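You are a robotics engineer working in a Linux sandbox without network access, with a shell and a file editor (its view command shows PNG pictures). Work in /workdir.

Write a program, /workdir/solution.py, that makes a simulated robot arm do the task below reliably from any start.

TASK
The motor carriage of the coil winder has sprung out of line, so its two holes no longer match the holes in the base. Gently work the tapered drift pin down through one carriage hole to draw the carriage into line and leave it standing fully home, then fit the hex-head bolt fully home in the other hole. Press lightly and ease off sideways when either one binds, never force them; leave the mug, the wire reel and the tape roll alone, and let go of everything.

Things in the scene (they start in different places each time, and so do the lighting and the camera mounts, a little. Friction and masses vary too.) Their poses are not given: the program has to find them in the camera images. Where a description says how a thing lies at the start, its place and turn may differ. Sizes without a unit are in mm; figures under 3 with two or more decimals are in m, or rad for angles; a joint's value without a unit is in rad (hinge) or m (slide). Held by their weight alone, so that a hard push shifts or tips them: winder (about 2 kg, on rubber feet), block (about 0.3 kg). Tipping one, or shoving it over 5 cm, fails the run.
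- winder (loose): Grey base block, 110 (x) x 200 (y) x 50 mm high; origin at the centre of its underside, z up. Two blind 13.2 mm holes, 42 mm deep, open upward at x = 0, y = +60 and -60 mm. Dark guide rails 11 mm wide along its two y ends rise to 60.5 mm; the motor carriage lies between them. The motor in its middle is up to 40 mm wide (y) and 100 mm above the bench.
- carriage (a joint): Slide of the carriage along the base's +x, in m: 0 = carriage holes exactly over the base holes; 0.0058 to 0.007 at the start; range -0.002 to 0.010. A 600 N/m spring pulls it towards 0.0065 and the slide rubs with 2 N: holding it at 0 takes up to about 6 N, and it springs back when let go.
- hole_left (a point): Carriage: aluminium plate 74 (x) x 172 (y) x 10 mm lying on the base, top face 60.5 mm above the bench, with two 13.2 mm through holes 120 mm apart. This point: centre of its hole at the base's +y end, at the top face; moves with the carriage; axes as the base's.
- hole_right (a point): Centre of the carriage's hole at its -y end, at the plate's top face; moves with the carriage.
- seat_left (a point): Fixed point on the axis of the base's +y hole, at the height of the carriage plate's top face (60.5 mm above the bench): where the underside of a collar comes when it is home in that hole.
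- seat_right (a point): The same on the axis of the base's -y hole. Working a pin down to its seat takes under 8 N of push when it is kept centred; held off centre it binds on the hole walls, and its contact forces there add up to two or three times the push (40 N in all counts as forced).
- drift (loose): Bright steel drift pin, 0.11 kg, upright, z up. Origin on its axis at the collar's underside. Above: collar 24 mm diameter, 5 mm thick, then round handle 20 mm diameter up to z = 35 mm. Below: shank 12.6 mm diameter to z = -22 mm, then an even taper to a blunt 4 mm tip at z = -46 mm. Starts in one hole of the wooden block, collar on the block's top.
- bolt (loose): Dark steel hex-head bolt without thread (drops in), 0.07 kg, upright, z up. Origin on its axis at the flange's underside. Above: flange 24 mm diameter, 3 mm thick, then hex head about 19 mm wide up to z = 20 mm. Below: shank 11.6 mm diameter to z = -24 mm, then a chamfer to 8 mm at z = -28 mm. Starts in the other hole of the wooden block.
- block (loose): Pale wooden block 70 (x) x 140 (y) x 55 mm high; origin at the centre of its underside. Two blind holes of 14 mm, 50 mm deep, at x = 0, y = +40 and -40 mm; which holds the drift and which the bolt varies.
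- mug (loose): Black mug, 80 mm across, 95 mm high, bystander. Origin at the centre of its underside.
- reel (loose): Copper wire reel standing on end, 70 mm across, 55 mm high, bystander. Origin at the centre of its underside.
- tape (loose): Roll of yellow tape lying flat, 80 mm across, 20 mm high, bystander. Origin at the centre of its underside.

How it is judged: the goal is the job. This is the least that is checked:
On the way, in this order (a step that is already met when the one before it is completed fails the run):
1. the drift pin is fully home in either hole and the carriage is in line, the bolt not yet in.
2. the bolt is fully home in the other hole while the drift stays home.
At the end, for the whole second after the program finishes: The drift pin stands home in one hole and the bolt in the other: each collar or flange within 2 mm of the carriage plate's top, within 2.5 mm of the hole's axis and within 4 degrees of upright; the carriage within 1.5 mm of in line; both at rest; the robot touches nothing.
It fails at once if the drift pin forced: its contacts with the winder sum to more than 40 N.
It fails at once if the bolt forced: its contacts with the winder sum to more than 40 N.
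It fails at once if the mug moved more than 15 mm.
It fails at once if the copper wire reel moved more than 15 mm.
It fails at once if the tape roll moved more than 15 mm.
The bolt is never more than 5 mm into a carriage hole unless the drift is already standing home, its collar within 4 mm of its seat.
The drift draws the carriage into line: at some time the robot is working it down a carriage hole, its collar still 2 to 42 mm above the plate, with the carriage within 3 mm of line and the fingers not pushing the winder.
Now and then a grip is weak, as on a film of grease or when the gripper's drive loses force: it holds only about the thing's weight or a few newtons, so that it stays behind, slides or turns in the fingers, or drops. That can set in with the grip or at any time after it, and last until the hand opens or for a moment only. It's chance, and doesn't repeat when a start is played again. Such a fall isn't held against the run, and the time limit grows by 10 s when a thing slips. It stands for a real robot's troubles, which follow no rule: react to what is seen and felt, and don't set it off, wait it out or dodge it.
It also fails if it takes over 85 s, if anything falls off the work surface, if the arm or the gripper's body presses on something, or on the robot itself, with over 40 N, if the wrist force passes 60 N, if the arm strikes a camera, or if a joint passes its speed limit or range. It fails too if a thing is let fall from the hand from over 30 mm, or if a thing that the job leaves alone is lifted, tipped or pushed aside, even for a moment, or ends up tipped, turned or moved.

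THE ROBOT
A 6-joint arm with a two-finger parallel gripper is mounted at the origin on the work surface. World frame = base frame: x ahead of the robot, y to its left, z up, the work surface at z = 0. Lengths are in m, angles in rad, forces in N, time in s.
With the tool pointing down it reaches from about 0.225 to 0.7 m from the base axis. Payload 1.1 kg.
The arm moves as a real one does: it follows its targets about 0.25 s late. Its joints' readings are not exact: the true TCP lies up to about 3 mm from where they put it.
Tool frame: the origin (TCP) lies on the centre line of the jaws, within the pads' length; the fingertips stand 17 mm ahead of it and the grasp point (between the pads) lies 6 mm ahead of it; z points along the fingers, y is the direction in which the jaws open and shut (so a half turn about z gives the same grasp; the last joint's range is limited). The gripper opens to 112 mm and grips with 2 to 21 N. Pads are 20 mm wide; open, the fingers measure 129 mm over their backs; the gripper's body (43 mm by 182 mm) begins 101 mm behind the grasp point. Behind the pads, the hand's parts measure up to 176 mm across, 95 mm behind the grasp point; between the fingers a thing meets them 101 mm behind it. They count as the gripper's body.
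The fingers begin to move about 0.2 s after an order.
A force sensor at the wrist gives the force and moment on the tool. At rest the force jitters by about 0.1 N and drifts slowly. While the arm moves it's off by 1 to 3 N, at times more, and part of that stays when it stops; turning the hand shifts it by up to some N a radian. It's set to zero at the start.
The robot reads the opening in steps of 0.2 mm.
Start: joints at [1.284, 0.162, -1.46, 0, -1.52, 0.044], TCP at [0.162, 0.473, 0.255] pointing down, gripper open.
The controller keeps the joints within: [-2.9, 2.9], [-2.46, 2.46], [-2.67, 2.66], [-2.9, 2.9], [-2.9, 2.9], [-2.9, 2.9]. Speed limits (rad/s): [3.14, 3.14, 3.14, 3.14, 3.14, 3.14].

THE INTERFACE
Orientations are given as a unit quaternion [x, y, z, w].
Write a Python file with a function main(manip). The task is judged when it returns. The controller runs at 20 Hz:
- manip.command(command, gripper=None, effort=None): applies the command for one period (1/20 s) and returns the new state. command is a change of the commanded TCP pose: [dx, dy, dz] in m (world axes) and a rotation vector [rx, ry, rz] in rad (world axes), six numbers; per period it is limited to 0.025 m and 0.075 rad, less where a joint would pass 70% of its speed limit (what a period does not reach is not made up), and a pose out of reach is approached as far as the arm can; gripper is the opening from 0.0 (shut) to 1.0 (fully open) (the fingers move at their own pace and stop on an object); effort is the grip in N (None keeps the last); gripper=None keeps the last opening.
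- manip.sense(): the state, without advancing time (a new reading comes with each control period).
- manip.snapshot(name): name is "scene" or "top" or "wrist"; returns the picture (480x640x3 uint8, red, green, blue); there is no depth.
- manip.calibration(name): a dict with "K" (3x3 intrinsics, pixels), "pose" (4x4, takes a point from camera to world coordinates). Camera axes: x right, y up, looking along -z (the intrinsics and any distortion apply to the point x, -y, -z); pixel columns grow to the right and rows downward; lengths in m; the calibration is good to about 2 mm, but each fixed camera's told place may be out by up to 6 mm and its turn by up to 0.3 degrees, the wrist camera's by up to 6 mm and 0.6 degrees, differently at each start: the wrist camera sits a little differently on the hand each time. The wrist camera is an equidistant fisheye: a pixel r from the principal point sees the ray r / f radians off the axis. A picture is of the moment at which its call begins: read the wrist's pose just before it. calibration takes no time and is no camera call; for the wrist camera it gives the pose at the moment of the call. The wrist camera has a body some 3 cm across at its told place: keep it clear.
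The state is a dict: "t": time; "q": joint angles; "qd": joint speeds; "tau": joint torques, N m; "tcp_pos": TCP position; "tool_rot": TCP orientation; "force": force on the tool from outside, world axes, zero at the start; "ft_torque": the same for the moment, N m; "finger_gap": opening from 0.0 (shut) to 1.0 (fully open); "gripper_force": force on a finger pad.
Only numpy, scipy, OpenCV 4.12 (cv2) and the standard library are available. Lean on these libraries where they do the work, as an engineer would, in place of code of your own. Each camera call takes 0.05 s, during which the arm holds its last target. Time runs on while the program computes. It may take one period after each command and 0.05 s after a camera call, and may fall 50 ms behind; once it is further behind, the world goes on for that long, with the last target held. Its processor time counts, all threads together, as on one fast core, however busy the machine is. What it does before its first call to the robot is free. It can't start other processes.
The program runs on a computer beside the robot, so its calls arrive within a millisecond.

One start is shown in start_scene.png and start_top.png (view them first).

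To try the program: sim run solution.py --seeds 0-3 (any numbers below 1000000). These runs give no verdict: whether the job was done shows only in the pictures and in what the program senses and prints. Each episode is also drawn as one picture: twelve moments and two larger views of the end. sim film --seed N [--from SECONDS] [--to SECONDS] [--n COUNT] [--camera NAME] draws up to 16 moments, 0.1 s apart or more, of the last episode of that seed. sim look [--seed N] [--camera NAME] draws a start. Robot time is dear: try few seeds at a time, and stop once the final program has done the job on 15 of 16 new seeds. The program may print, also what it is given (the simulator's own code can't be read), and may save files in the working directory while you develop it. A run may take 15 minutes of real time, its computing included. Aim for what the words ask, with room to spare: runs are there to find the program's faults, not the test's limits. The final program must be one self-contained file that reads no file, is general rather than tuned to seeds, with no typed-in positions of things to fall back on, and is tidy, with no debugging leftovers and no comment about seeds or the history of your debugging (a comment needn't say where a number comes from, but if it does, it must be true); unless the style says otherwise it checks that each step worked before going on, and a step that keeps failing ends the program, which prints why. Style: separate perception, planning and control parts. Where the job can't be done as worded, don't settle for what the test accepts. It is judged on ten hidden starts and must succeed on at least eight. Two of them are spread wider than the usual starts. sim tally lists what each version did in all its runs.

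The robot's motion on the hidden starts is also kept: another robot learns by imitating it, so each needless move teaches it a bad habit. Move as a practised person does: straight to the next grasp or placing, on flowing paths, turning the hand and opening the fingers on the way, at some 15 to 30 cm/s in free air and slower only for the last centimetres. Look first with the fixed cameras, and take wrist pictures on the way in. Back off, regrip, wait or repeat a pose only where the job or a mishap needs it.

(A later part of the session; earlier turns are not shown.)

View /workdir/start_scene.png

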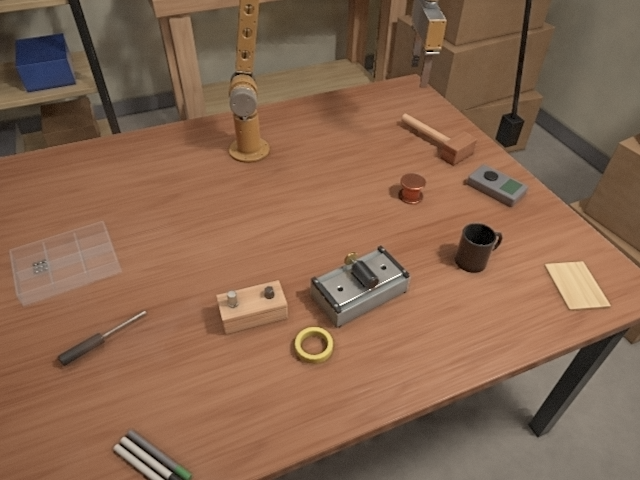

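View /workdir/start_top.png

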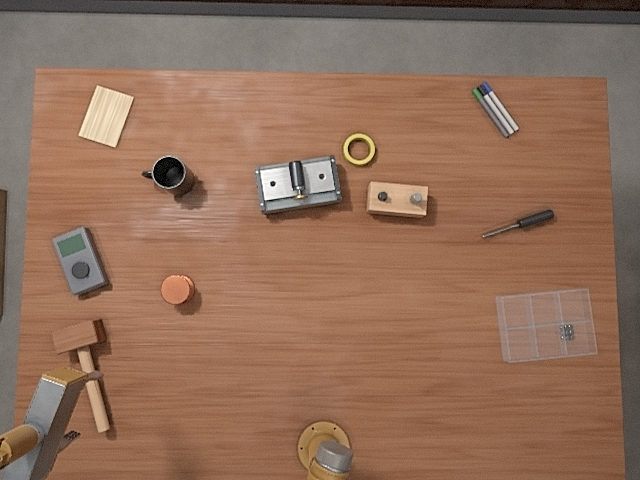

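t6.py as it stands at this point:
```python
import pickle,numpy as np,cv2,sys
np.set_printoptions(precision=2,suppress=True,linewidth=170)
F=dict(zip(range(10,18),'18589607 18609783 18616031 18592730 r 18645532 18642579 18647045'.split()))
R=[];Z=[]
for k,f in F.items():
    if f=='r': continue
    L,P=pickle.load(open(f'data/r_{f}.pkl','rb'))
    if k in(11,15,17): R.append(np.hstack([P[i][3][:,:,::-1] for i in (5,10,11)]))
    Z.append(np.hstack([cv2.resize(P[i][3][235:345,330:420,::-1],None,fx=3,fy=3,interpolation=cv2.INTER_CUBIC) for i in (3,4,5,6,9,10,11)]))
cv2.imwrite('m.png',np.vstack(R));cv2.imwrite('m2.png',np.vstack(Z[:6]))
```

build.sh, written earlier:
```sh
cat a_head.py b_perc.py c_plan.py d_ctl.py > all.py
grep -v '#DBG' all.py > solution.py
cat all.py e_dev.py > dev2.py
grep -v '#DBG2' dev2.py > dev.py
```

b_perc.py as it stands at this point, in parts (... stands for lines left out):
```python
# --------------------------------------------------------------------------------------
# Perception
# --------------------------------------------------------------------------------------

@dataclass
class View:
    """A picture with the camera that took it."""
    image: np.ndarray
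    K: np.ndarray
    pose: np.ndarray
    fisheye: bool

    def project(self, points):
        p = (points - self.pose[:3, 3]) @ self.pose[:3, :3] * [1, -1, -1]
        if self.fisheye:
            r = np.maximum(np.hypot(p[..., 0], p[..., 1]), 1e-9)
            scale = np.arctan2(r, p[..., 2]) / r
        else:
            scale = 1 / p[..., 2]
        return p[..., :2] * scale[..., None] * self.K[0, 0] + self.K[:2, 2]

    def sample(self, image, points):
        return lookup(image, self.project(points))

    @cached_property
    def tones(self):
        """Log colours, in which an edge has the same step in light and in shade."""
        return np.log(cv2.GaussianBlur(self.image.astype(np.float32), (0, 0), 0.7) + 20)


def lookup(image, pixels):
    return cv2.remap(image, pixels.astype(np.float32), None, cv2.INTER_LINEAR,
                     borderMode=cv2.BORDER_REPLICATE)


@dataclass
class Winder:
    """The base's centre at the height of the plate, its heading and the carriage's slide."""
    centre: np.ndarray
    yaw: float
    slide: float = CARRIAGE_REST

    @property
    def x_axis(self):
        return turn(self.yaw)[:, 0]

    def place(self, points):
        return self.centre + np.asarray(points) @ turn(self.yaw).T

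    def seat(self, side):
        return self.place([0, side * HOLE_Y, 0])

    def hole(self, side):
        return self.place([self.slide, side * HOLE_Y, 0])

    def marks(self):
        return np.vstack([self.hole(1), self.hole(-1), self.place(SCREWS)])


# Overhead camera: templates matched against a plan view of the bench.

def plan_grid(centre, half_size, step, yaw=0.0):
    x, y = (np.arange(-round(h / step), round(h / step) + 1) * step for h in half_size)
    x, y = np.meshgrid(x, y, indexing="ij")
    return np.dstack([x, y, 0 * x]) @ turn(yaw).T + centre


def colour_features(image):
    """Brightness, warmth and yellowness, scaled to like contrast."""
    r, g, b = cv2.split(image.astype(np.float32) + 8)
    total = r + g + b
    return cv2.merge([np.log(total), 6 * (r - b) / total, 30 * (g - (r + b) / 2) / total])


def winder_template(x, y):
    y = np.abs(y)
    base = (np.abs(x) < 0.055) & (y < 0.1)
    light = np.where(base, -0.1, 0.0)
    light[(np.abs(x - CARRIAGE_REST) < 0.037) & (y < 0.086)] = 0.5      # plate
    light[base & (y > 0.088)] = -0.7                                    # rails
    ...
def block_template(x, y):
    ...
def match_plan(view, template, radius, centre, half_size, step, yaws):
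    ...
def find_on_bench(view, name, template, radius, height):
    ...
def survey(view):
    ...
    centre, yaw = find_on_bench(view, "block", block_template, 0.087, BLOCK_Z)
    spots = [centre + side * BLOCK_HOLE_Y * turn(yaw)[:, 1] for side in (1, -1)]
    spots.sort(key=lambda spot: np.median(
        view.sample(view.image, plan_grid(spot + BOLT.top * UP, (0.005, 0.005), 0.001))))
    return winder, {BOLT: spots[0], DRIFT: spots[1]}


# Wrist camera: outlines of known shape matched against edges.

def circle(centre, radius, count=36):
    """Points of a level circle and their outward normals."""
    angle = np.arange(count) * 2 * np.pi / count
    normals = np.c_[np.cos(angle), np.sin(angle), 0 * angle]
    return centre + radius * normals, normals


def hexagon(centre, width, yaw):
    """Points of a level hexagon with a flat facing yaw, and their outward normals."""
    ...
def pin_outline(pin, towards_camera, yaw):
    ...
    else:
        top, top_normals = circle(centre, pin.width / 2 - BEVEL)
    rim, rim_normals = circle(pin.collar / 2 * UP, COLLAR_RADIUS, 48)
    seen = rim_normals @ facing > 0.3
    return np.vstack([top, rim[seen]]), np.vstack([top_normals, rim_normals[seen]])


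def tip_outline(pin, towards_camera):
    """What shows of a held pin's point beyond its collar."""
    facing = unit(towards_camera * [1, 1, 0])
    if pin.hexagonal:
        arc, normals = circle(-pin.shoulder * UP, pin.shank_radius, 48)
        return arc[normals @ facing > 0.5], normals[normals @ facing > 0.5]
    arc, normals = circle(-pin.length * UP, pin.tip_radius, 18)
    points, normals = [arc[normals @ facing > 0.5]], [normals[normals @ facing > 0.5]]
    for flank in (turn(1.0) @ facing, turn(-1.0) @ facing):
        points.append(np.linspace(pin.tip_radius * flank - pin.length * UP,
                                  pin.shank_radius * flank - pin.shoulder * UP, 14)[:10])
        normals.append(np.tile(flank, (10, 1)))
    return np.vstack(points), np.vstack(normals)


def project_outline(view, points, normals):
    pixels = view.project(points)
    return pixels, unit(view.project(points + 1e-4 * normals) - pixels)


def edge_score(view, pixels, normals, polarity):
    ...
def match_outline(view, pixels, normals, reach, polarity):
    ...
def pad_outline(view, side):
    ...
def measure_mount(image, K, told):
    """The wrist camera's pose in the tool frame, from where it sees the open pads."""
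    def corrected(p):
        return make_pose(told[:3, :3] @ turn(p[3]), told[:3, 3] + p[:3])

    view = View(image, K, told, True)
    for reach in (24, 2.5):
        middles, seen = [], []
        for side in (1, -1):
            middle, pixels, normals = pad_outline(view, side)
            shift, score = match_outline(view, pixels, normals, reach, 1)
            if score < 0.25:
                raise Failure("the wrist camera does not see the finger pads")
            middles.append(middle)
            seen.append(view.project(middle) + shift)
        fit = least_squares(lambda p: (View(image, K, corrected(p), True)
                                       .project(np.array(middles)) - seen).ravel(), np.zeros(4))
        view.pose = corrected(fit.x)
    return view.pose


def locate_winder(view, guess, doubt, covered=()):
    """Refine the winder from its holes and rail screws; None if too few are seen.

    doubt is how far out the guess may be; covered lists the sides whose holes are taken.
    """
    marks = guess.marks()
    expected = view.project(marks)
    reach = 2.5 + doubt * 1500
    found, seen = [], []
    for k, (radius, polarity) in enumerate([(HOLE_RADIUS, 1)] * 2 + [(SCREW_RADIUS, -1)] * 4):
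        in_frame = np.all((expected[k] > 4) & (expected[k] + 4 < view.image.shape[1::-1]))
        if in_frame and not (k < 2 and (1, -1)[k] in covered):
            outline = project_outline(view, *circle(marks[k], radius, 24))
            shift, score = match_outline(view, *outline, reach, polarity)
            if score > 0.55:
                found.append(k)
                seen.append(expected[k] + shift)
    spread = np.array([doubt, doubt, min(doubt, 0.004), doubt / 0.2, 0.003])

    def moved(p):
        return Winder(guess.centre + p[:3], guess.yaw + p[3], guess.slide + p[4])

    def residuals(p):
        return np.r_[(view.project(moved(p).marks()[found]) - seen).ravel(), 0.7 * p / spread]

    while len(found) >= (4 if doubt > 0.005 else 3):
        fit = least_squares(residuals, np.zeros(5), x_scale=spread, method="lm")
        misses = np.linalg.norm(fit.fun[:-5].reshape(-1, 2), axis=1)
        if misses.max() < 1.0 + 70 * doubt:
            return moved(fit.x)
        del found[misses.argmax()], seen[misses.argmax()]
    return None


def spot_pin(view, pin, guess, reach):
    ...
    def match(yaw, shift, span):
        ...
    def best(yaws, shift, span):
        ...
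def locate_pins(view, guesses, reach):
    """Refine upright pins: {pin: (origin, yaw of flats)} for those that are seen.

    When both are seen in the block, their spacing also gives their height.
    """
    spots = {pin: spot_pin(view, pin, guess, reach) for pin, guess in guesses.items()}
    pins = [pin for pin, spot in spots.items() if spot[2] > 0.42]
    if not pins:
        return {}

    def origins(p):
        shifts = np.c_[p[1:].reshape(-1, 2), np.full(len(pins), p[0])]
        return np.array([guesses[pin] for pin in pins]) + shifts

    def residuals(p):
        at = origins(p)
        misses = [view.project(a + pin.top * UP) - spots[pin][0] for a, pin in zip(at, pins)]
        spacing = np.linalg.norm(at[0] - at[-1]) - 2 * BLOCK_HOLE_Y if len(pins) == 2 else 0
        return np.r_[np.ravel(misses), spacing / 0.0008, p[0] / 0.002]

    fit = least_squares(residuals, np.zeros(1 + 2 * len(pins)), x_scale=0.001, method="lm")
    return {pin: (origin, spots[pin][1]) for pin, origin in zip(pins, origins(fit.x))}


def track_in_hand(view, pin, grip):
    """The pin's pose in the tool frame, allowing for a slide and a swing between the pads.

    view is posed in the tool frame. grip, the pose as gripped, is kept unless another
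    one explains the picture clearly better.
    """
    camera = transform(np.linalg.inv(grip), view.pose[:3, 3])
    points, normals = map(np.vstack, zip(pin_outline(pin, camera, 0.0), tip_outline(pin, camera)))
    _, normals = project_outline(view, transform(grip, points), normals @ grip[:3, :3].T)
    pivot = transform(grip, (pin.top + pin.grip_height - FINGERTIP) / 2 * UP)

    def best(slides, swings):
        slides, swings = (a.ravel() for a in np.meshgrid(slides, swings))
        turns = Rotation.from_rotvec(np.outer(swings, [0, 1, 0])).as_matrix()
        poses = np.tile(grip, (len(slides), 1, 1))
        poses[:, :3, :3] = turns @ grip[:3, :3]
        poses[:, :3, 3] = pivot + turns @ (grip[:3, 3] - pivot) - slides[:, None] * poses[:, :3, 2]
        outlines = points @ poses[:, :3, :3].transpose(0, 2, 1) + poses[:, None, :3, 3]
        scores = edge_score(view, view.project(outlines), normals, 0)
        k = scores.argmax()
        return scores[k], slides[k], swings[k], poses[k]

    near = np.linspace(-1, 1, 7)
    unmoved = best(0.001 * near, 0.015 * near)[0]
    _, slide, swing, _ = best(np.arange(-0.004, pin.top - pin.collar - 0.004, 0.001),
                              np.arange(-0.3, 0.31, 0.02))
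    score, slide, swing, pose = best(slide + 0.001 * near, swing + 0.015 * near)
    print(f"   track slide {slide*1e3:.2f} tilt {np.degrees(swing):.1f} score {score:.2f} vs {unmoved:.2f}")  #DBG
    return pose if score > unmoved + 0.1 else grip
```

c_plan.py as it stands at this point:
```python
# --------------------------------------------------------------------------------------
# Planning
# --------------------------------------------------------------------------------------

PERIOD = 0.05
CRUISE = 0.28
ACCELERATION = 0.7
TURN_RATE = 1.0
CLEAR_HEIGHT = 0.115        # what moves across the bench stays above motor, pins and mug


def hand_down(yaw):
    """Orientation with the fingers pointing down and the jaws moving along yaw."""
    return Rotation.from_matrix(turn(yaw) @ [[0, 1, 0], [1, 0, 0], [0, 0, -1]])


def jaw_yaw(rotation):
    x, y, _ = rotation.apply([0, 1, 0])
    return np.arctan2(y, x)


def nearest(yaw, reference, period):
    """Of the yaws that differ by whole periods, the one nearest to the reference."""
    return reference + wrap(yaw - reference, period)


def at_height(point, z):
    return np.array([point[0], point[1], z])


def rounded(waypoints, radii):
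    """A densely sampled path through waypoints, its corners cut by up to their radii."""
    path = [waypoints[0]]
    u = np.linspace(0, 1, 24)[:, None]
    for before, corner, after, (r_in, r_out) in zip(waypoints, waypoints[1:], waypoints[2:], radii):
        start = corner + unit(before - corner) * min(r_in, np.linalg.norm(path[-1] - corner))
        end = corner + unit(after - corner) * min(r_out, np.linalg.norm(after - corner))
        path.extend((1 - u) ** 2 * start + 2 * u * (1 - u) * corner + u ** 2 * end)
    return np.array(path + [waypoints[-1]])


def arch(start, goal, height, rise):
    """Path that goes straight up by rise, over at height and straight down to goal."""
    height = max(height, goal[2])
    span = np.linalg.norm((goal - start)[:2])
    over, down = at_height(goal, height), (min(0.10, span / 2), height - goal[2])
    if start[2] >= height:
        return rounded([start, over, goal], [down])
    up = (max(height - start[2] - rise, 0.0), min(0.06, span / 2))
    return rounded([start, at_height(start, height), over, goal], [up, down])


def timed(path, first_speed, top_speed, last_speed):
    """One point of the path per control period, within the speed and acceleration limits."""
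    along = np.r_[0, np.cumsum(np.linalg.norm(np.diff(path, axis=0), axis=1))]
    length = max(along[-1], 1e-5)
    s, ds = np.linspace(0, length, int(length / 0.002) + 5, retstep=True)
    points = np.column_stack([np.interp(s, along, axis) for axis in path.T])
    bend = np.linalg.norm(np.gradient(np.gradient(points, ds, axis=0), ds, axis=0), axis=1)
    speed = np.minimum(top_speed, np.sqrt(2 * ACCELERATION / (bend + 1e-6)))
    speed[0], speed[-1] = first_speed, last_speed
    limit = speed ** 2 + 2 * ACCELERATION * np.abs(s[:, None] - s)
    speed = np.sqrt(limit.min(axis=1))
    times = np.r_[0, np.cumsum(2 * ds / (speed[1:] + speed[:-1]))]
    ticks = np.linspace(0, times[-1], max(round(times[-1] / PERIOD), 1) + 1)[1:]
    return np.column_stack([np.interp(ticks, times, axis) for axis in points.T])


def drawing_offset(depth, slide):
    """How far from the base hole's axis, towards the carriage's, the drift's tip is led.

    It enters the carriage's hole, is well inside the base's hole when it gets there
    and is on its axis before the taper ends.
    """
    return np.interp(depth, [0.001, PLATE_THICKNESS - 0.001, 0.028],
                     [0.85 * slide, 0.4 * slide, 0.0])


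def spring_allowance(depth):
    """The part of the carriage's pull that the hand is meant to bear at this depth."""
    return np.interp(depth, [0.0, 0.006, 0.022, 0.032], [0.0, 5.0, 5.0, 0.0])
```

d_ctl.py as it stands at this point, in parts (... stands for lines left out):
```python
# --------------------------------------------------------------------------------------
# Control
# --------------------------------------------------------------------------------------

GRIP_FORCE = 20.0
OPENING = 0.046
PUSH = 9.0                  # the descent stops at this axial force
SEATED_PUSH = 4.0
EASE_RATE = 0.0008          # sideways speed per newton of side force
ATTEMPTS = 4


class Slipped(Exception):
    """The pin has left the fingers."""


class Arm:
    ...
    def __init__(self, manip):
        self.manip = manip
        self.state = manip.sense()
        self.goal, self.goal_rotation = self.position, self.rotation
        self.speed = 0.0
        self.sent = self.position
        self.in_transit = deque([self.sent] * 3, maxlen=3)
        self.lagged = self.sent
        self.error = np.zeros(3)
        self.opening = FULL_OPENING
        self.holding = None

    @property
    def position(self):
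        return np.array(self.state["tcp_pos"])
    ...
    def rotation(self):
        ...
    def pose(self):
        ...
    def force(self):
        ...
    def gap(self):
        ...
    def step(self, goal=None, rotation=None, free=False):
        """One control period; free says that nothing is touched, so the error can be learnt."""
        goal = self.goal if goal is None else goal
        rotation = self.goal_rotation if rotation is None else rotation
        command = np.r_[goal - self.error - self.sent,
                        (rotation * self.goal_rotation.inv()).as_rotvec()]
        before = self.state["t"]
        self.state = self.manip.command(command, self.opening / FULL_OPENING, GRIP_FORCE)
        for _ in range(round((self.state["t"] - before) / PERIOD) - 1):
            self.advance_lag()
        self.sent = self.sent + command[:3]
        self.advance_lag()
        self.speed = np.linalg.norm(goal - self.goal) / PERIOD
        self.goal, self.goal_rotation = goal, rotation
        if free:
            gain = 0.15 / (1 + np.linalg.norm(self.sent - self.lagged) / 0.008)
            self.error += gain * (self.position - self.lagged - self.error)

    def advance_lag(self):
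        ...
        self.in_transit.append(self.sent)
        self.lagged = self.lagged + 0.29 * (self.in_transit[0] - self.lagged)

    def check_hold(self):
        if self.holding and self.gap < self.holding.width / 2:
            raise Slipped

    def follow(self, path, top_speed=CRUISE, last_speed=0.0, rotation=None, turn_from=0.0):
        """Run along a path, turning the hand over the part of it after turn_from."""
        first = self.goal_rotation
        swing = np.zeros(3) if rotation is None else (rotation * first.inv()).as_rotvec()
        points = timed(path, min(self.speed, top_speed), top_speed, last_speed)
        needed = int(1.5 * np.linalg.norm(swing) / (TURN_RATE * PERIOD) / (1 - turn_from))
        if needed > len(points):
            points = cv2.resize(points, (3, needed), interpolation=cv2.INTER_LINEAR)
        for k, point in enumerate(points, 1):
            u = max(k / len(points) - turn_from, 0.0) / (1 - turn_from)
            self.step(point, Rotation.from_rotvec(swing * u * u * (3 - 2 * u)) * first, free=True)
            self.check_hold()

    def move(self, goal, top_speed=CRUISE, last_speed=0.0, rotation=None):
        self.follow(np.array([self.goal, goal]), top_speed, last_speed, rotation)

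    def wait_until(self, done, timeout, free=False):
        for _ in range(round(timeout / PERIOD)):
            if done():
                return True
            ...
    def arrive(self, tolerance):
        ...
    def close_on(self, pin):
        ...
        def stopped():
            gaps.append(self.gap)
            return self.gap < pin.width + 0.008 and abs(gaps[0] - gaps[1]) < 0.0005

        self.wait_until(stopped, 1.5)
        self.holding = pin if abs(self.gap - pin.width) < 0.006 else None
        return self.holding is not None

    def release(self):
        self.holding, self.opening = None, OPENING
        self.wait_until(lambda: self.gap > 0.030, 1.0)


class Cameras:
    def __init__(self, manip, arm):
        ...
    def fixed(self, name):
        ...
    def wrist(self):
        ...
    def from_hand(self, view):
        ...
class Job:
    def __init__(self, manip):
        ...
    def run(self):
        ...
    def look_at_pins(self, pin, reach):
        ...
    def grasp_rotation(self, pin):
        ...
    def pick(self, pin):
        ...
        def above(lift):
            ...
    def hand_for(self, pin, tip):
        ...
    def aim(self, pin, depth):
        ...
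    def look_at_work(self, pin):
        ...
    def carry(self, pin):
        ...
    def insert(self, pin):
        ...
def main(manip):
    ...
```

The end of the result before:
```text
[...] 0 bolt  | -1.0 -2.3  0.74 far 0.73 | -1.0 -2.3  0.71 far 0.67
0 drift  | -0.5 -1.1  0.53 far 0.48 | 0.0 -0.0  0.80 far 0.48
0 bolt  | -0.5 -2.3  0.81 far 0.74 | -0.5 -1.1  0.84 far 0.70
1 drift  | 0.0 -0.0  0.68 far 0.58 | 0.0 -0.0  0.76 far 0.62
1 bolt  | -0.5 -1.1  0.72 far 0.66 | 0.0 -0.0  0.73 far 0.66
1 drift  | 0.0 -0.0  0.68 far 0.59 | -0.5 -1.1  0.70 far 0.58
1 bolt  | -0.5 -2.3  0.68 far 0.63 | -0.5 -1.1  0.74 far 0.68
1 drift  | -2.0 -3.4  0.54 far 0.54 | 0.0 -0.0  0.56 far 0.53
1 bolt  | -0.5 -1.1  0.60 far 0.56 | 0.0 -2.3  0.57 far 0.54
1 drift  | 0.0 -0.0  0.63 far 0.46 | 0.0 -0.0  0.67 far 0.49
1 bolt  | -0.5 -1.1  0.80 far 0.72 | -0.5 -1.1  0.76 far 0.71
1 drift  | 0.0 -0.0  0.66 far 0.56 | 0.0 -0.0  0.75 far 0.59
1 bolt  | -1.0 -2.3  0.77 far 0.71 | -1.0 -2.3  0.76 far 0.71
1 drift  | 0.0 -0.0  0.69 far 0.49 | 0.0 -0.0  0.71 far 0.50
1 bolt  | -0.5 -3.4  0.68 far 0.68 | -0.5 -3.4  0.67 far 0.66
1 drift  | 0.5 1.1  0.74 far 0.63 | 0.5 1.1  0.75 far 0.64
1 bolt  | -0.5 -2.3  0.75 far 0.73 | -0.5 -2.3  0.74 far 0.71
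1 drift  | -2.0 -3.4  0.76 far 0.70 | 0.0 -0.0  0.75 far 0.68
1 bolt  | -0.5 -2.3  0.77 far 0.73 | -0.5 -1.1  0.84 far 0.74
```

```bash
cd /workdir; python3 - <<'E'
s=open('b_perc.py').read()
a=s.index('def tip_outline'); b=s.index('def project_outline'); s=s[:a]+s[b:]
a=s.index('def track_in_hand')
s=s[:a]+'''def slide_in_hand(view, pin, grip):
    """How far the pin has slid out of the fingers; view is posed in the tool frame."""
    points, normals = pin_outline(pin, transform(np.linalg.inv(grip), view.pose[:3, 3]), 0.0)
    _, normals = project_outline(view, transform(grip, points), normals @ grip[:3, :3].T)
    slides = np.arange(-0.004, pin.top - pin.collar - 0.004, 0.0005)
    outlines = transform(grip, points - slides[:, None, None] * UP)
    scores = edge_score(view, view.project(outlines), normals, 0)
    unmoved = scores[np.abs(slides) < 0.0025].max()
    print(f"   slide {slides[scores.argmax()]*1e3:.1f} score {scores.max():.2f} vs {unmoved:.2f}")  #DBG
    return slides[scores.argmax()] if scores.max() > unmoved + 0.06 else 0.0


def hole_is_empty(view, centre):
    outline = project_outline(view, *circle(centre, HOLE_RADIUS + 0.0002, 24))
    return match_outline(view, *outline, 5, 1)[1] > 0.65


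def pin_in_hole(view, pin, seat, x_axis, heights):
    """Origin of a pin standing in a hole, sought around some heights; None if it is not seen.

    The carriage may make it lean along x_axis; that shows as a shift of the origin.
    """
    pixel, _, score = max((spot_pin(view, pin, seat + h * UP, 14) for h in heights),
                          key=lambda spot: spot[2])
    if score < PIN_SCORE:
        return None
    axes = np.array([x_axis, UP])
    fit = least_squares(lambda p: view.project(seat + p @ axes + pin.top * UP) - pixel,
                        np.zeros(2), x_scale=0.001, method="lm")
    print("   in hole", (fit.x * 1e3).round(1), round(score, 2))  #DBG
    return seat + fit.x @ axes


'''
s=s.replace("spot[2] > 0.42","spot[2] > PIN_SCORE").replace("# Wrist camera: outlines of known shape matched against edges.\n","# Wrist camera: outlines of known shape matched against edges.\n\nPIN_SCORE = 0.42            # least edge score that counts as seeing a pin\n\n")
s=s.replace('''    """The wrist camera's pose in the tool frame, from where it sees the open pads."""''','''    """The wrist camera's pose in the tool frame, from where it sees the open pads, or None."""''')
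s=s.replace('''                raise Failure("the wrist camera does not see the finger pads")''','''                return None''')
s=s.replace('''        view.pose = corrected(fit.x)
    return view.pose
''','''        view.pose = corrected(fit.x)
    plausible = np.abs(fit.x[:3]).max() < 0.0085 and abs(fit.x[3]) < 0.025
    return view.pose if plausible else None
''')
s=s.replace('''    fit = least_squares(residuals, np.zeros(1 + 2 * len(pins)), x_scale=0.001, method="lm")
''','''    fit = least_squares(residuals, np.zeros(1 + 2 * len(pins)), x_scale=0.001, method="lm")
    if abs(fit.x[0]) > 0.004:
        return {}
''')
open('b_perc.py','w').write(s)

s=open('c_plan.py').read()
s=s.replace('''    span = np.linalg.norm((goal - start)[:2])
''','''    span = np.linalg.norm((goal - start)[:2])
    if span < 0.015:
        return np.array([start, goal])
''')
a=s.index('def drawing_offset')
s=s[:a]+'''@dataclass
class Hole:
    """Where a pin goes: its seat, and how far along x_axis a sprung plate is out of line."""
    seat: np.ndarray
    x_axis: np.ndarray
    slide: float = 0.0

    def aim(self, depth):
        """Where the tip is led at a depth.

        It enters the plate's hole, is well inside the hole below when it gets there
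        and is on that one's axis before the taper ends.
        """
        share = np.interp(depth, [0.001, PLATE_THICKNESS - 0.001, 0.028], [0.85, 0.4, 0.0])
        return self.seat + share * self.slide * self.x_axis - depth * UP

    def binding(self, force, depth):
        """The side force, less the pull of the spring that the hand is meant to bear."""
        pull = np.interp(depth, [0.0, 0.006, 0.022, 0.032], [0.0, 5.0, 5.0, 0.0])
        borne = np.clip(force @ self.x_axis, 0.0, pull if self.slide else 0.0)
        return force * [1, 1, 0] - borne * self.x_axis

    def probes(self):
        """Offsets to try in turn when the tip lands beside the hole."""
        steps = [(0, 0), (-2.5, 0), (0, 3.2), (0, -3.2), (2.5, 0), (0, 6.4), (0, -6.4)]
        return 0.001 * np.array(steps) @ [self.x_axis, np.cross(UP, self.x_axis)]


def descent_speed(pin, depth):
    """Slow where the tip may land on an edge, and slower as the collar comes home."""
    return np.interp(depth, [0.012, 0.016, pin.length - 0.004, pin.length],
                     [0.012, 0.018, 0.018, 0.008])


def hand_for(pin, grip, tip, rotation):
    """Position of the hand, turned as given, that puts the held pin's tip at a point."""
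    return tip - rotation.apply(transform(grip, -pin.length * UP))


'''
open('c_plan.py','w').write(s)

s=open('d_ctl.py').read()
s=s.replace('''PUSH = 9.0                  # the descent stops at this axial force
SEATED_PUSH = 4.0
''','''PUSH = 9.0                  # the descent stops at this axial force
FIRM_PUSH = 5.0             # a pin that stands still under this is home or stuck
FORCE_LIMIT = 16.0
''')
s=s.replace('''        self.holding = None

    @property
    def position''','''        self.holding = None
        self.forces = deque([self.force], maxlen=5)

    @property
    def position''')
s=s.replace('''        self.sent = self.sent + command[:3]
''','''        self.sent = self.sent + command[:3]
        self.forces.append(self.force)
''')
s=s.replace('''rotation=None, turn_from=0.0):
        """Run along a path, turning the hand over the part of it after turn_from."""''','''rotation=None, free=True):
        """Run along a path, turning the hand on the way."""''')
s=s.replace(" / (1 - turn_from))",")").replace("u = max(k / len(points) - turn_from, 0.0) / (1 - turn_from)","u = k / len(points)").replace("* first, free=True)","* first, free)")
s=s.replace('''last_speed=0.0, rotation=None):
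        self.follow(np.array([self.goal, goal]), top_speed, last_speed, rotation)''','''last_speed=0.0, rotation=None, free=True):
        self.follow(np.array([self.goal, goal]), top_speed, last_speed, rotation, free)''')
a=s.index('    def release(self)')
s=s[:a]+'''    def relax(self):
        """Take the load off whatever is pressed."""
        self.step(self.position - 0.0005 * UP)

    def release(self):
        self.holding, self.opening = None, OPENING
        if not self.wait_until(lambda: self.gap > 0.032, 2.0):
            raise Failure("the fingers do not open")


class Cameras:
    """Takes pictures together with the poses they were taken from."""

    def __init__(self, manip):
        self.manip = manip
        told = manip.calibration("wrist")
        self.K = np.array(told["K"])
        self.mount = np.linalg.inv(self.hand_pose()) @ told["pose"]

    def hand_pose(self):
        state = self.manip.sense()
        return make_pose(Rotation.from_quat(state["tool_rot"]).as_matrix(), state["tcp_pos"])

    def calibrate(self):
        """Correct the wrist camera's mount; the hand must be fully open."""
        mount = measure_mount(self.manip.snapshot("wrist"), self.K, self.mount)
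        if mount is not None:
            self.mount = mount
        return mount is not None

    def overhead(self):
        told = self.manip.calibration("top")
        return View(self.manip.snapshot("top"), np.array(told["K"]), np.array(told["pose"]), False)

    def wrist(self):
        pose = self.hand_pose() @ self.mount
        return View(self.manip.snapshot("wrist"), self.K, pose, True)

    def from_hand(self, view):
        """The same wrist picture, posed in the tool frame."""
        return View(view.image, self.K, self.mount, True)


class Job:
    """Fits the drift and then the bolt, checking each step and recovering from slips."""

    def __init__(self, manip):
        self.arm, self.cameras = Arm(manip), Cameras(manip)
        self.winder, self.stands = survey(self.cameras.overhead())
        self.doubt = 0.015                  # how far out the winder's place may be
        self.block_holes = dict(self.stands)
        self.flats = None                   # yaw of a flat of the bolt's head
        near = min((1, -1), key=lambda side: np.linalg.norm(
            self.winder.seat(side) - self.stands[DRIFT]))
        self.side = {DRIFT: near, BOLT: -near}
        self.yaw = nearest(self.winder.yaw, jaw_yaw(self.arm.rotation), np.pi)
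        self.first_grip = self.grip = None  # pin in the tool frame: as gripped, and now
        self.tare = np.zeros(3)

    def run(self):
        self.calibrate()
        self.fit(DRIFT)
        self.fit(BOLT)
        self.arm.move(self.arm.goal + 0.04 * UP, 0.15)
        self.arm.arrive(0.005)

    def calibrate(self):
        """Measure the wrist camera's mount, against other backgrounds on the way if need be."""
        for _ in range(ATTEMPTS):
            if self.cameras.calibrate():
                return
            self.arm.move(self.arm.goal + 0.1 * unit(self.stands[DRIFT] - self.arm.goal) * [1, 1, 0])
        raise Failure("the wrist camera does not see the finger pads")

    def fit(self, pin):
        for _ in range(ATTEMPTS):
            try:
                if self.attempt(pin):
                    del self.stands[pin]
                    return
            except Slipped:
                print(f"The {pin.name} slipped from the fingers.")
                self.arm.release()
            if self.find_again(pin):
                del self.stands[pin]
                return
        raise Failure(f"the {pin.name} is not home after {ATTEMPTS} attempts")

    def attempt(self, pin):
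        """Take the pin from where it stands to its seat; True if it is seen to be home."""
        if not self.pick(pin):
            print(f"The {pin.name} was not gripped.")
            return False
        if self.over_winder(pin, self.stands[pin]):
            self.press(pin, self.winder_hole(pin), self.depth(pin, self.winder_hole(pin)))
        elif not self.carry(pin):
            print(f"The {pin.name} slides in the fingers: setting it back.")
            self.put_in_block(pin)
            return False
        elif not self.insert(pin, self.winder_hole(pin)):
            print(f"The {pin.name} does not enter its hole: taking it back for a new grip.")
            self.put_in_block(pin)
            return False
        self.arm.release()
        return self.is_home(pin, self.cameras.wrist(), [0.0])

    # Where things are.

    def winder_hole(self, pin):
        seat, x_axis = self.winder.seat(self.side[pin]), self.winder.x_axis
        if pin is DRIFT:
            return Hole(seat, x_axis, self.winder.slide)
        return Hole(seat + self.winder.slide / 2 * x_axis, x_axis)

    def over_winder(self, pin, point):
        return np.linalg.norm((point - self.winder.seat(self.side[pin]))[:2]) < 0.03

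    def depth(self, pin, hole):
        """How far the held pin's tip is down a hole."""
        return hole.seat[2] - transform(self.arm.pose @ self.grip, -pin.length * UP)[2]

    def look_at_pins(self, pin, reach):
        """Refine the pins in the block; True if the one asked for is seen."""
        in_block = {p: at for p, at in self.stands.items() if not self.over_winder(p, at)}
        view = self.cameras.wrist()
        seen = locate_pins(view, in_block, reach) or locate_pins(view, {pin: in_block[pin]}, reach)
        for other, (origin, flats) in seen.items():
            print("  ", other.name, (origin * 1e3).round(1), round(np.degrees(flats) % 60))  #DBG
            self.stands[other] = self.block_holes[other] = origin
            if other is BOLT:
                self.flats = flats
        return pin in seen

    def look_at_winder(self, view, pin, doubt_after):
        covered = [self.side[DRIFT]] if pin is BOLT else []
        winder = locate_winder(view, self.winder, self.doubt, covered)
        if winder:
            print("   winder", (winder.centre * 1e3).round(2), round(winder.yaw, 4), round(winder.slide * 1e3, 2))  #DBG
            self.winder, self.doubt = winder, doubt_after
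        return winder is not None

    def look_at_grip(self, view, pin):
        """Follow the pin's slide in the fingers, and return it."""
        slide = slide_in_hand(self.cameras.from_hand(view), pin, self.first_grip)
        self.grip = self.first_grip @ make_pose(np.eye(3), -slide * UP)
        return slide

    def is_home(self, pin, view, heights):
        """See how the released pin stands in the winder, and the carriage with it."""
        seat = self.winder.seat(self.side[pin])
        origin = pin_in_hole(view, pin, seat, self.winder.x_axis, heights)
        if origin is None:
            return False
        self.stands[pin] = origin
        if abs(origin[2] - seat[2]) > 0.003:
            return False
        if pin is DRIFT:
            drawn = Winder(self.winder.centre, self.winder.yaw, 0.0)
            drawn = locate_winder(view, drawn, self.doubt, [self.side[DRIFT]]) or drawn
            print("   drawn", (drawn.centre * 1e3).round(2), round(drawn.yaw, 4), round(drawn.slide * 1e3, 2))  #DBG
            if abs(drawn.slide) > 0.0015:
                return False
            self.winder = drawn
        return True

    # Moves.

    def hover(self, pin, origin, last_speed, rotation):
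        """Bring the open hand over a standing pin."""
        self.arm.opening = OPENING
        goal = origin + (pin.grip_height + 0.055) * UP
        path = arch(self.arm.goal, goal, CLEAR_HEIGHT + FINGERTIP + 0.03, 0.04)
        self.arm.follow(path, last_speed=last_speed, rotation=rotation)

    def pick(self, pin):
        """Grip the pin where it stands and note how it sits in the fingers."""
        arm = self.arm

        def above(lift):
            return self.stands[pin] + (pin.grip_height + lift) * UP

        if self.over_winder(pin, self.stands[pin]):
            arm.move(above(0.0), 0.08)
        else:
            yaw = self.yaw
            if pin is BOLT and self.flats is not None:
                yaw = nearest(self.flats, yaw, np.pi / 3)
            self.hover(pin, self.stands[pin], 0.12, hand_down(yaw))
            if not self.look_at_pins(pin, 25):
                arm.arrive(0.002)
                if not self.look_at_pins(pin, 30):
                    return False
            arm.move(above(0.02), 0.12, 0.08)
            self.look_at_pins(pin, 10)
            arm.move(above(0.0), 0.08)
        arm.arrive(0.002)
        self.tare = arm.force
        if not arm.close_on(pin):
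            arm.release()
            return False
        origin = at_height(arm.position, self.stands[pin][2])
        origin, _ = locate_pins(self.cameras.wrist(), {pin: origin}, 6).get(pin, (origin, 0.0))
        upright = make_pose(turn(jaw_yaw(arm.rotation)), origin)
        self.grip = self.first_grip = np.linalg.inv(arm.pose) @ upright
        print(pin.name, "grip", arm.state["t"], (self.grip[:3, 3] * 1e3).round(2), round(arm.gap * 1e3, 1))  #DBG
        return True

    def hand_over(self, pin, hole, clearance):
        """Position of the hand that holds the pin's tip just above a hole."""
        return hand_for(pin, self.grip, hole.aim(-clearance), self.arm.goal_rotation)

    def carry(self, pin):
        """Lift the pin and bring its tip just above the winder's hole; False if it slides."""
        arm = self.arm
        arm.move(arm.goal + (pin.length + 0.005) * UP, 0.18, 0.18)
        if self.look_at_grip(self.cameras.wrist(), pin) > 0:
            return False
        goal = self.hand_over(pin, self.winder_hole(pin), 0.030)
        height = goal[2] - 0.030 - PLATE_Z + CLEAR_HEIGHT + 0.01
        arm.follow(arch(arm.goal, goal, height, 0.015), last_speed=0.07)
        view = self.cameras.wrist()
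        self.look_at_grip(view, pin)
        if self.doubt > 0.004:
            self.look_at_winder(view, pin, 0.004)
        arm.move(self.hand_over(pin, self.winder_hole(pin), 0.010), 0.07, 0.03)
        view = self.cameras.wrist()
        self.look_at_grip(view, pin)
        if not self.look_at_winder(view, pin, 0.0015) and self.doubt > 0.0015:
            arm.move(self.hand_over(pin, self.winder_hole(pin), 0.035), 0.1)
            arm.arrive(0.001)
            if not self.look_at_winder(self.cameras.wrist(), pin, 0.0015):
                self.put_in_block(pin)
                raise Failure("the wrist camera does not make out the winder's holes")
        arm.move(self.hand_over(pin, self.winder_hole(pin), 0.003), 0.03, 0.012)
        return True

    def put_in_block(self, pin):
        """Stand the held pin in its hole in the block and let go."""
        arm = self.arm
        hole = Hole(self.block_holes[pin], self.winder.x_axis)
        goal = self.hand_over(pin, hole, 0.012)
        height = goal[2] - 0.012 - BLOCK_Z + CLEAR_HEIGHT + 0.01
        arm.follow(arch(arm.goal, goal, height, 0.03), last_speed=0.03)
        arm.move(self.hand_over(pin, hole, 0.003), 0.03, 0.012)
        if not self.insert(pin, hole):
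            raise Failure(f"the {pin.name} does not go back into the block")
        arm.release()

    def insert(self, pin, hole):
        """Feel for the hole and work the pin down it; True if it is deep enough to stand."""
        arm = self.arm
        self.tare = np.mean(arm.forces, axis=0)
        for k, offset in enumerate(hole.probes()):
            probe = Hole(hole.seat + offset, hole.x_axis, hole.slide)
            if k:
                arm.move(self.hand_over(pin, probe, 0.003), 0.03, free=False)
            if self.press(pin, probe, -0.003) > PLATE_THICKNESS + 0.007:
                return True
            arm.move(at_height(arm.goal, self.hand_over(pin, hole, 0.004)[2]), 0.04, free=False)
            arm.wait_until(lambda: self.depth(pin, hole) < -0.002, 0.6)
            self.look_at_grip(self.cameras.wrist(), pin)
        return False

    def press(self, pin, hole, led):
        """Lead the tip down from a depth, yielding to side forces, until it stops.

        Returns the depth reached.
        """
        arm = self.arm
        ease = np.zeros(3)
        depths = deque(maxlen=4)
        stuck = 0.0
        for _ in range(round(10 / PERIOD)):
            depth, force = self.depth(pin, hole), arm.force - self.tare
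            depths.append(depth)
            print("    %.2f d %.2f led %.2f" % (arm.state["t"], depth * 1e3, led * 1e3), (force @ turn(self.winder.yaw)).round(1), (ease @ turn(self.winder.yaw) * 1e3).round(2)[:2], round(arm.gap * 1e3, 1))  #DBG2
            standing = force[2] > FIRM_PUSH and depth - depths[0] < 0.0002
            stuck = stuck + PERIOD if standing else 0.0
            binds = PLATE_THICKNESS + 0.003 < depth < pin.length - 0.0015
            if stuck > (1.5 if binds else 0.0) or np.linalg.norm(force) > FORCE_LIMIT:
                break
            side = hole.binding(force, depth)
            ease += EASE_RATE * PERIOD * unit(side) * max(np.linalg.norm(side) - 1.0, 0.0)
            rock = turn(2 * np.pi * stuck / 0.7)[0] * min(0.002 * stuck, 0.0008)
            led += PERIOD * descent_speed(pin, led) * np.clip(1 - force[2] / PUSH, -1, 1)
            arm.step(hand_for(pin, self.grip, hole.aim(led) + ease + rock, arm.goal_rotation))
            arm.check_hold()
        print("   stop %.2f d %.2f" % (arm.state["t"], depth * 1e3), force.round(1), "ease", (ease @ turn(self.winder.yaw) * 1e3).round(2)[:2], "off", ((transform(arm.pose @ self.grip, np.zeros(3)) - hole.seat) @ turn(self.winder.yaw) * 1e3).round(2))  #DBG
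        arm.relax()
        return depth

    def find_again(self, pin):
        """After a mishap, see where the pin is and leave it standing; True if it is home."""
        arm = self.arm
        if self.over_winder(pin, arm.position):
            seat = self.winder.seat(self.side[pin])
            self.hover(pin, seat + 0.01 * UP, 0.0, hand_down(self.yaw))
            arm.arrive(0.001)
            view = self.cameras.wrist()
            if not hole_is_empty(view, self.winder.hole(self.side[pin])):
                if self.is_home(pin, view, np.arange(0.0, pin.length - 0.008, 0.012)):
                    return True
                if self.over_winder(pin, self.stands[pin]):
                    return False
        elif np.linalg.norm((arm.position - self.block_holes[pin])[:2]) < 0.06:
            self.stands[pin] = self.block_holes[pin]
            self.hover(pin, self.stands[pin], 0.0, arm.goal_rotation)
            arm.arrive(0.002)
            if not hole_is_empty(self.cameras.wrist(), self.stands[pin]):
                return False
        raise Failure(f"the {pin.name} has fallen")


def main(manip):
    try:
        Job(manip).run()
    except Failure as failure:
        print(f"Stopped: {failure}.")
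    else:
        print("Done: the drift and the bolt are home and the carriage is in line.")
'''
open('d_ctl.py','w').write(s)
E
sh build.sh; sim run dev.py --seeds 11,12,14,15
```

```text
seed 11: ran (23.95 s, 0.1 s of it while the program computed)
  peaks (forces smoothed over 0.04 s; joint_speed as a share of its limit): {'wrist_N': 9.08, 'joint_speed': 0.25}
  printed:
       bolt [ 553.  -280.8   54.9] 26
       drift [ 581.8 -355.4   54.9] 0
       bolt [ 552.7 -279.9   54.8] 50
       drift [ 581.8 -354.4   54.8] 0
    drift grip 5.95 [ 1.04 -0.45 25.57] 19.7
       slide 0.5 score 0.65 vs 0.65
       slide 1.0 score 0.60 vs 0.60
       winder [530.9   33.97  58.15] 5.9635 6.16
       slide 1.0 score 0.58 vs 0.58
       winder [531.52  32.38  59.37] 5.9663 6.05
       stop 12.55 d 45.23 [ 0.2 -1.2  6.7] ease [ 2.25 -0.5 ] off [-0.21  0.09  0.77]
       in hole [0.8 0.5] 0.57
       drawn [531.52  32.38  59.37] 5.9663 0.0
       bolt [ 553.8 -282.4   54.8] 38
       bolt [ 553.1 -279.8   54.8] 54
    bolt grip 16.05 [ 0.94 -0.23 22.16] 18.5
       slide 0.0 score 0.70 vs 0.70
       slide -2.5 score 0.58 vs 0.57
       slide -2.5 score 0.61 vs 0.60
       winder [531.96  32.16  59.96] 5.9663 0.72
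       stop 21.45 d 27.55 [-0.8  0.1  6. ] ease [0. 0.] off [-0.47  0.06  0.45]
       in hole [-0.9  1.8] 0.73
    Done: the drift and the bolt are home and the carriage is in line.
    data/r_19151995.pkl
seed 12: ran (24.3 s, 0.1 s of it while the program computed)
  peaks (forces smoothed over 0.04 s; joint_speed as a share of its limit): {'wrist_N': 7.68, 'joint_speed': 0.24}
  printed:
       bolt [ 576.9 -138.8   55.2] 50
       drift [ 602.  -214.9   55.2] 0
       bolt [ 576.3 -138.6   56.1] 50
       drift [ 601.9 -214.7   56.1] 0
    drift grip 5.65 [ 0.52  0.02 25.45] 19.7
       slide 0.0 score 0.71 vs 0.71
       slide -0.5 score 0.66 vs 0.66
       winder [617.43 183.12  62.08] 6.0965 6.02
       slide -0.5 score 0.68 vs 0.68
       winder [617.55 183.24  62.2 ] 6.0975 6.16
       stop 12.40 d 46.35 [-0.2 -0.4  5.2] ease [2.67 1.  ] off [ 0.97  0.63 -0.35]
       in hole [ 0.9 -0.8] 0.55
       drawn [617.55 183.24  62.2 ] 6.0975 0.0
       bolt [ 576.1 -138.1   56.1] 46
       bolt [ 576.2 -138.3   56.1] 46
    bolt grip 15.85 [ 1.03 -0.47 22.18] 18.5
       slide 0.0 score 0.74 vs 0.74
       slide -2.5 score 0.64 vs 0.64
       slide -2.0 score 0.71 vs 0.71
       winder [617.6  183.15  62.28] 6.0966 0.94
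       stop 21.80 d 30.31 [-1.  -0.6  6.5] ease [-0. -0.] off [-0.01  1.02 -2.31]
       in hole [ 1.  -0.8] 0.82
    Done: the drift and the bolt are home and the carriage is in line.
    data/r_19148022.pkl
seed 14: ran (22.8 s, 0.1 s of it while the program computed)
  peaks (forces smoothed over 0.04 s; joint_speed as a share of its limit): {'wrist_N': 7.36, 'joint_speed': 0.33}
  printed:
       bolt [607.4 -66.2  56. ] 30
       drift [ 605.8 -146.6   56. ] 0
       bolt [607.5 -66.6  56.3] 26
       drift [ 605.1 -146.7   56.3] 0
    drift grip 5.45 [-0.04 -1.01 25.34] 19.7
       slide 0.0 score 0.53 vs 0.53
       slide 0.0 score 0.50 vs 0.50
       winder [649.89 169.62  61.96] 0.428 6.47
       slide 0.0 score 0.54 vs 0.54
       winder [650.12 169.64  62.32] 0.428 6.47
       stop 11.95 d 46.07 [-1.4 -0.3  5.8] ease [ 0.3  -0.01] off [-0.01  0.26 -0.07]
       in hole [ 1.2 -0.6] 0.55
       drawn [650.12 169.64  62.32] 0.428 0.0
       bolt [607.1 -66.2  56.3] 30
       bolt [607.1 -66.5  56.3] 30
    bolt grip 15.15 [ 0.08 -0.54 22.08] 18.5
       slide 0.0 score 0.53 vs 0.53
       slide -1.5 score 0.28 vs 0.28
       slide -2.0 score 0.41 vs 0.41
       winder [650.34 169.73  62.  ] 0.4271 0.99
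       stop 20.35 d 27.80 [-2.2 -1.   6.2] ease [-0.05  0.  ] off [0.35 0.34 0.2 ]
       in hole [ 0.9 -0.3] 0.71
    Done: the drift and the bolt are home and the carriage is in line.
    data/r_19143422.pkl
seed 15: ran (22.6 s, 0.1 s of it while the program computed)
  peaks (forces smoothed over 0.04 s; joint_speed as a share of its limit): {'wrist_N': 7.03, 'joint_speed': 0.25}
  printed:
       bolt [ 452.9 -212.4   55.2] 26
       drift [ 456.  -132.4   55.2] 0
       bolt [ 453.5 -210.5   55.4] 26
       drift [ 456.1 -130.5   55.4] 0
    drift grip 4.65 [-0.04 -0.04 23.57] 19.7
       slide 1.0 score 0.58 vs 0.58
       slide 1.0 score 0.56 vs 0.56
       winder [520.92 169.95  57.74] 5.9715 6.61
       slide 1.5 score 0.59 vs 0.59
       winder [520.18 167.83  60.  ] 5.9744 6.59
       stop 10.75 d 44.77 [ 0.7 -1.5  6.1] ease [2.77 0.37] off [0.83 0.44 1.23]
       in hole [ 3.5 -1.1] 0.49
       drawn [520.18 167.83  60.  ] 5.9744 0.0
       bolt [ 452.1 -212.2   55.4] 26
       bolt [ 452.3 -210.4   55.4] 30
    bolt grip 14.5 [ 0.91 -0.33 22.29] 18.5
       slide 0.0 score 0.62 vs 0.62
       slide -1.0 score 0.51 vs 0.51
       slide -1.0 score 0.46 vs 0.46
       winder [520.54 168.52  60.35] 5.9744 1.18
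       stop 20.15 d 27.00 [-0.3 -0.1  5.2] ease [0. 0.] off [-0.29  0.49  1.  ]
       in hole [0.7 0.2] 0.69
    Done: the drift and the bolt are home and the carriage is in line.
    data/r_19156009.pkl
seed 11 drawn, picture: /workdir/pics/film_24_11.png
seed 12 drawn, picture: /workdir/pics/film_24_12.png
seed 14 drawn, picture: /workdir/pics/film_24_14.png
seed 15 drawn, picture: /workdir/pics/film_24_15.png
4 run
```

```bash
cd /workdir; cat > t6.py <<'E'
import pickle,numpy as np,cv2,sys
np.set_printoptions(precision=2,suppress=True,linewidth=170)
R=[];Z=[]
for f in '19151995 19148022 19143422 19156009'.split():
    L,P=pickle.load(open(f'data/r_{f}.pkl','rb'))
    R.append(np.vstack([P[i][3][:,100:580,::-1] for i in (8,15)]))
    if f=='19148022':
        for c,g,s in L:
            if 20.3<s['t']<22.6: print('%.2f'%s['t'],s['tcp_pos']*1e3,s['force'],round(s['gripper_force'],1),round(s['finger_gap']*112,1))
cv2.imwrite('m.png',np.hstack(R))
E
python3 t6.py
```

View /workdir/m.png

```text
20.35 [629.23 241.83  97.04] [-0.5   0.14 -0.33] 19.3 18.5
20.40 [629.23 241.82  96.31] [-0.22  0.   -0.44] 19.3 18.5
20.45 [629.23 241.82  95.55] [-0.29  0.02 -0.26] 19.3 18.5
20.50 [629.23 241.81  94.77] [ 0.32  0.35 -0.65] 19.3 18.5
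20.55 [629.23 241.81  93.97] [-0.12  0.33 -0.95] 19.3 18.5
20.60 [629.23 241.81  93.15] [-0.3   0.6  -1.11] 19.3 18.5
20.65 [629.23 241.8   92.33] [-0.17  0.21 -0.7 ] 19.3 18.5
20.70 [629.24 241.8   91.48] [-0.56 -0.22 -1.01] 19.3 18.5
20.75 [629.24 241.79  90.62] [-0.36 -0.18 -0.72] 19.3 18.5
20.80 [629.24 241.79  89.75] [-0.12 -0.24 -1.06] 19.3 18.5
20.85 [629.24 241.78  88.89] [-0.48  0.09 -0.97] 19.3 18.5
20.90 [629.24 241.78  88.03] [-0.2  -0.1  -0.89] 19.3 18.5
20.95 [629.24 241.77  87.21] [-0.32  0.21 -0.73] 19.3 18.5
21.00 [629.24 241.77  86.44] [ 0.02  0.25 -0.58] 19.3 18.5
21.05 [629.24 241.76  85.72] [-0.49 -0.13 -0.65] 19.3 18.5
21.10 [629.24 241.76  85.08] [-0.63  0.22 -0.39] 19.3 18.5
21.15 [629.25 241.75  84.51] [-0.83  0.11  0.11] 19.3 18.5
21.20 [629.28 241.72  84.47] [-0.38 -0.06  0.37] 19.3 18.5
21.25 [629.28 241.73  84.46] [-0.26 -0.48  0.83] 19.3 18.5
21.30 [629.28 241.73  84.44] [-0.29 -0.18  1.29] 19.3 18.5
21.35 [629.29 241.73  84.41] [-0.13 -0.    2.08] 19.3 18.5
21.40 [629.29 241.73  84.2 ] [-0.31  0.2   2.28] 19.3 18.5
21.45 [629.29 241.76  83.68] [-0.22  0.3   2.18] 19.3 18.5
21.50 [629.3  241.79  83.02] [-0.14 -0.23  1.64] 19.3 18.5
21.55 [629.3  241.8   82.47] [-0.33 -0.11  2.44] 19.6 18.5
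21.60 [629.3  241.8   82.43] [-0.62 -0.18  3.17] 19.4 18.5
21.65 [629.32 241.83  82.34] [-0.67 -0.24  3.88] 19.5 18.5
21.70 [629.35 241.87  82.26] [-1.12 -0.45  4.62] 19.5 18.5
21.75 [629.38 241.91  82.2 ] [-1.39 -0.53  5.46] 19.5 18.5
21.80 [629.56 242.    82.16] [-1.43 -0.65  5.62] 19.4 18.5
21.85 [629.61 242.03  82.14] [-1.7  -0.25  6.17] 19.4 18.5
21.90 [629.64 242.05  82.14] [-1.49 -0.45  5.92] 19.3 18.5
21.95 [629.64 242.05  82.14] [-1.5  -0.31  6.01] 19.3 18.5
22.00 [629.65 242.05  82.14] [-1.47 -0.46  6.1 ] 19.3 18.5
22.05 [629.64 242.05  82.14] [-1.2  -0.44  5.73] 19.3 18.5
22.10 [630.46 242.16  81.79] [ 0.3  -0.03  4.64] 2.3 21.3
22.15 [632.51 241.72  81.87] [1.82 0.08 4.48] 1.1 26.9
22.20 [631.17 239.91  79.89] [-1.38 -1.08  0.64] 1.2 33.1
22.30 [631.52 240.35  79.94] [ 0.93 -0.15  3.25] 2.0 43.7
22.35 [631.52 240.18  79.98] [ 1.27 -0.4   3.38] 1.0 45.1
22.40 [630.87 240.31  79.97] [ 2.25 -0.22  1.56] 0.7 45.8
22.45 [629.46 240.87  79.84] [ 1.2  -0.81  2.29] 0.8 45.8
22.50 [628.09 241.48  80.01] [ 0.92 -0.92  0.27] 0.0 46.1
22.55 [626.15 242.03  80.36] [-0.32 -0.11 -0.78] 0.0 46.1
```

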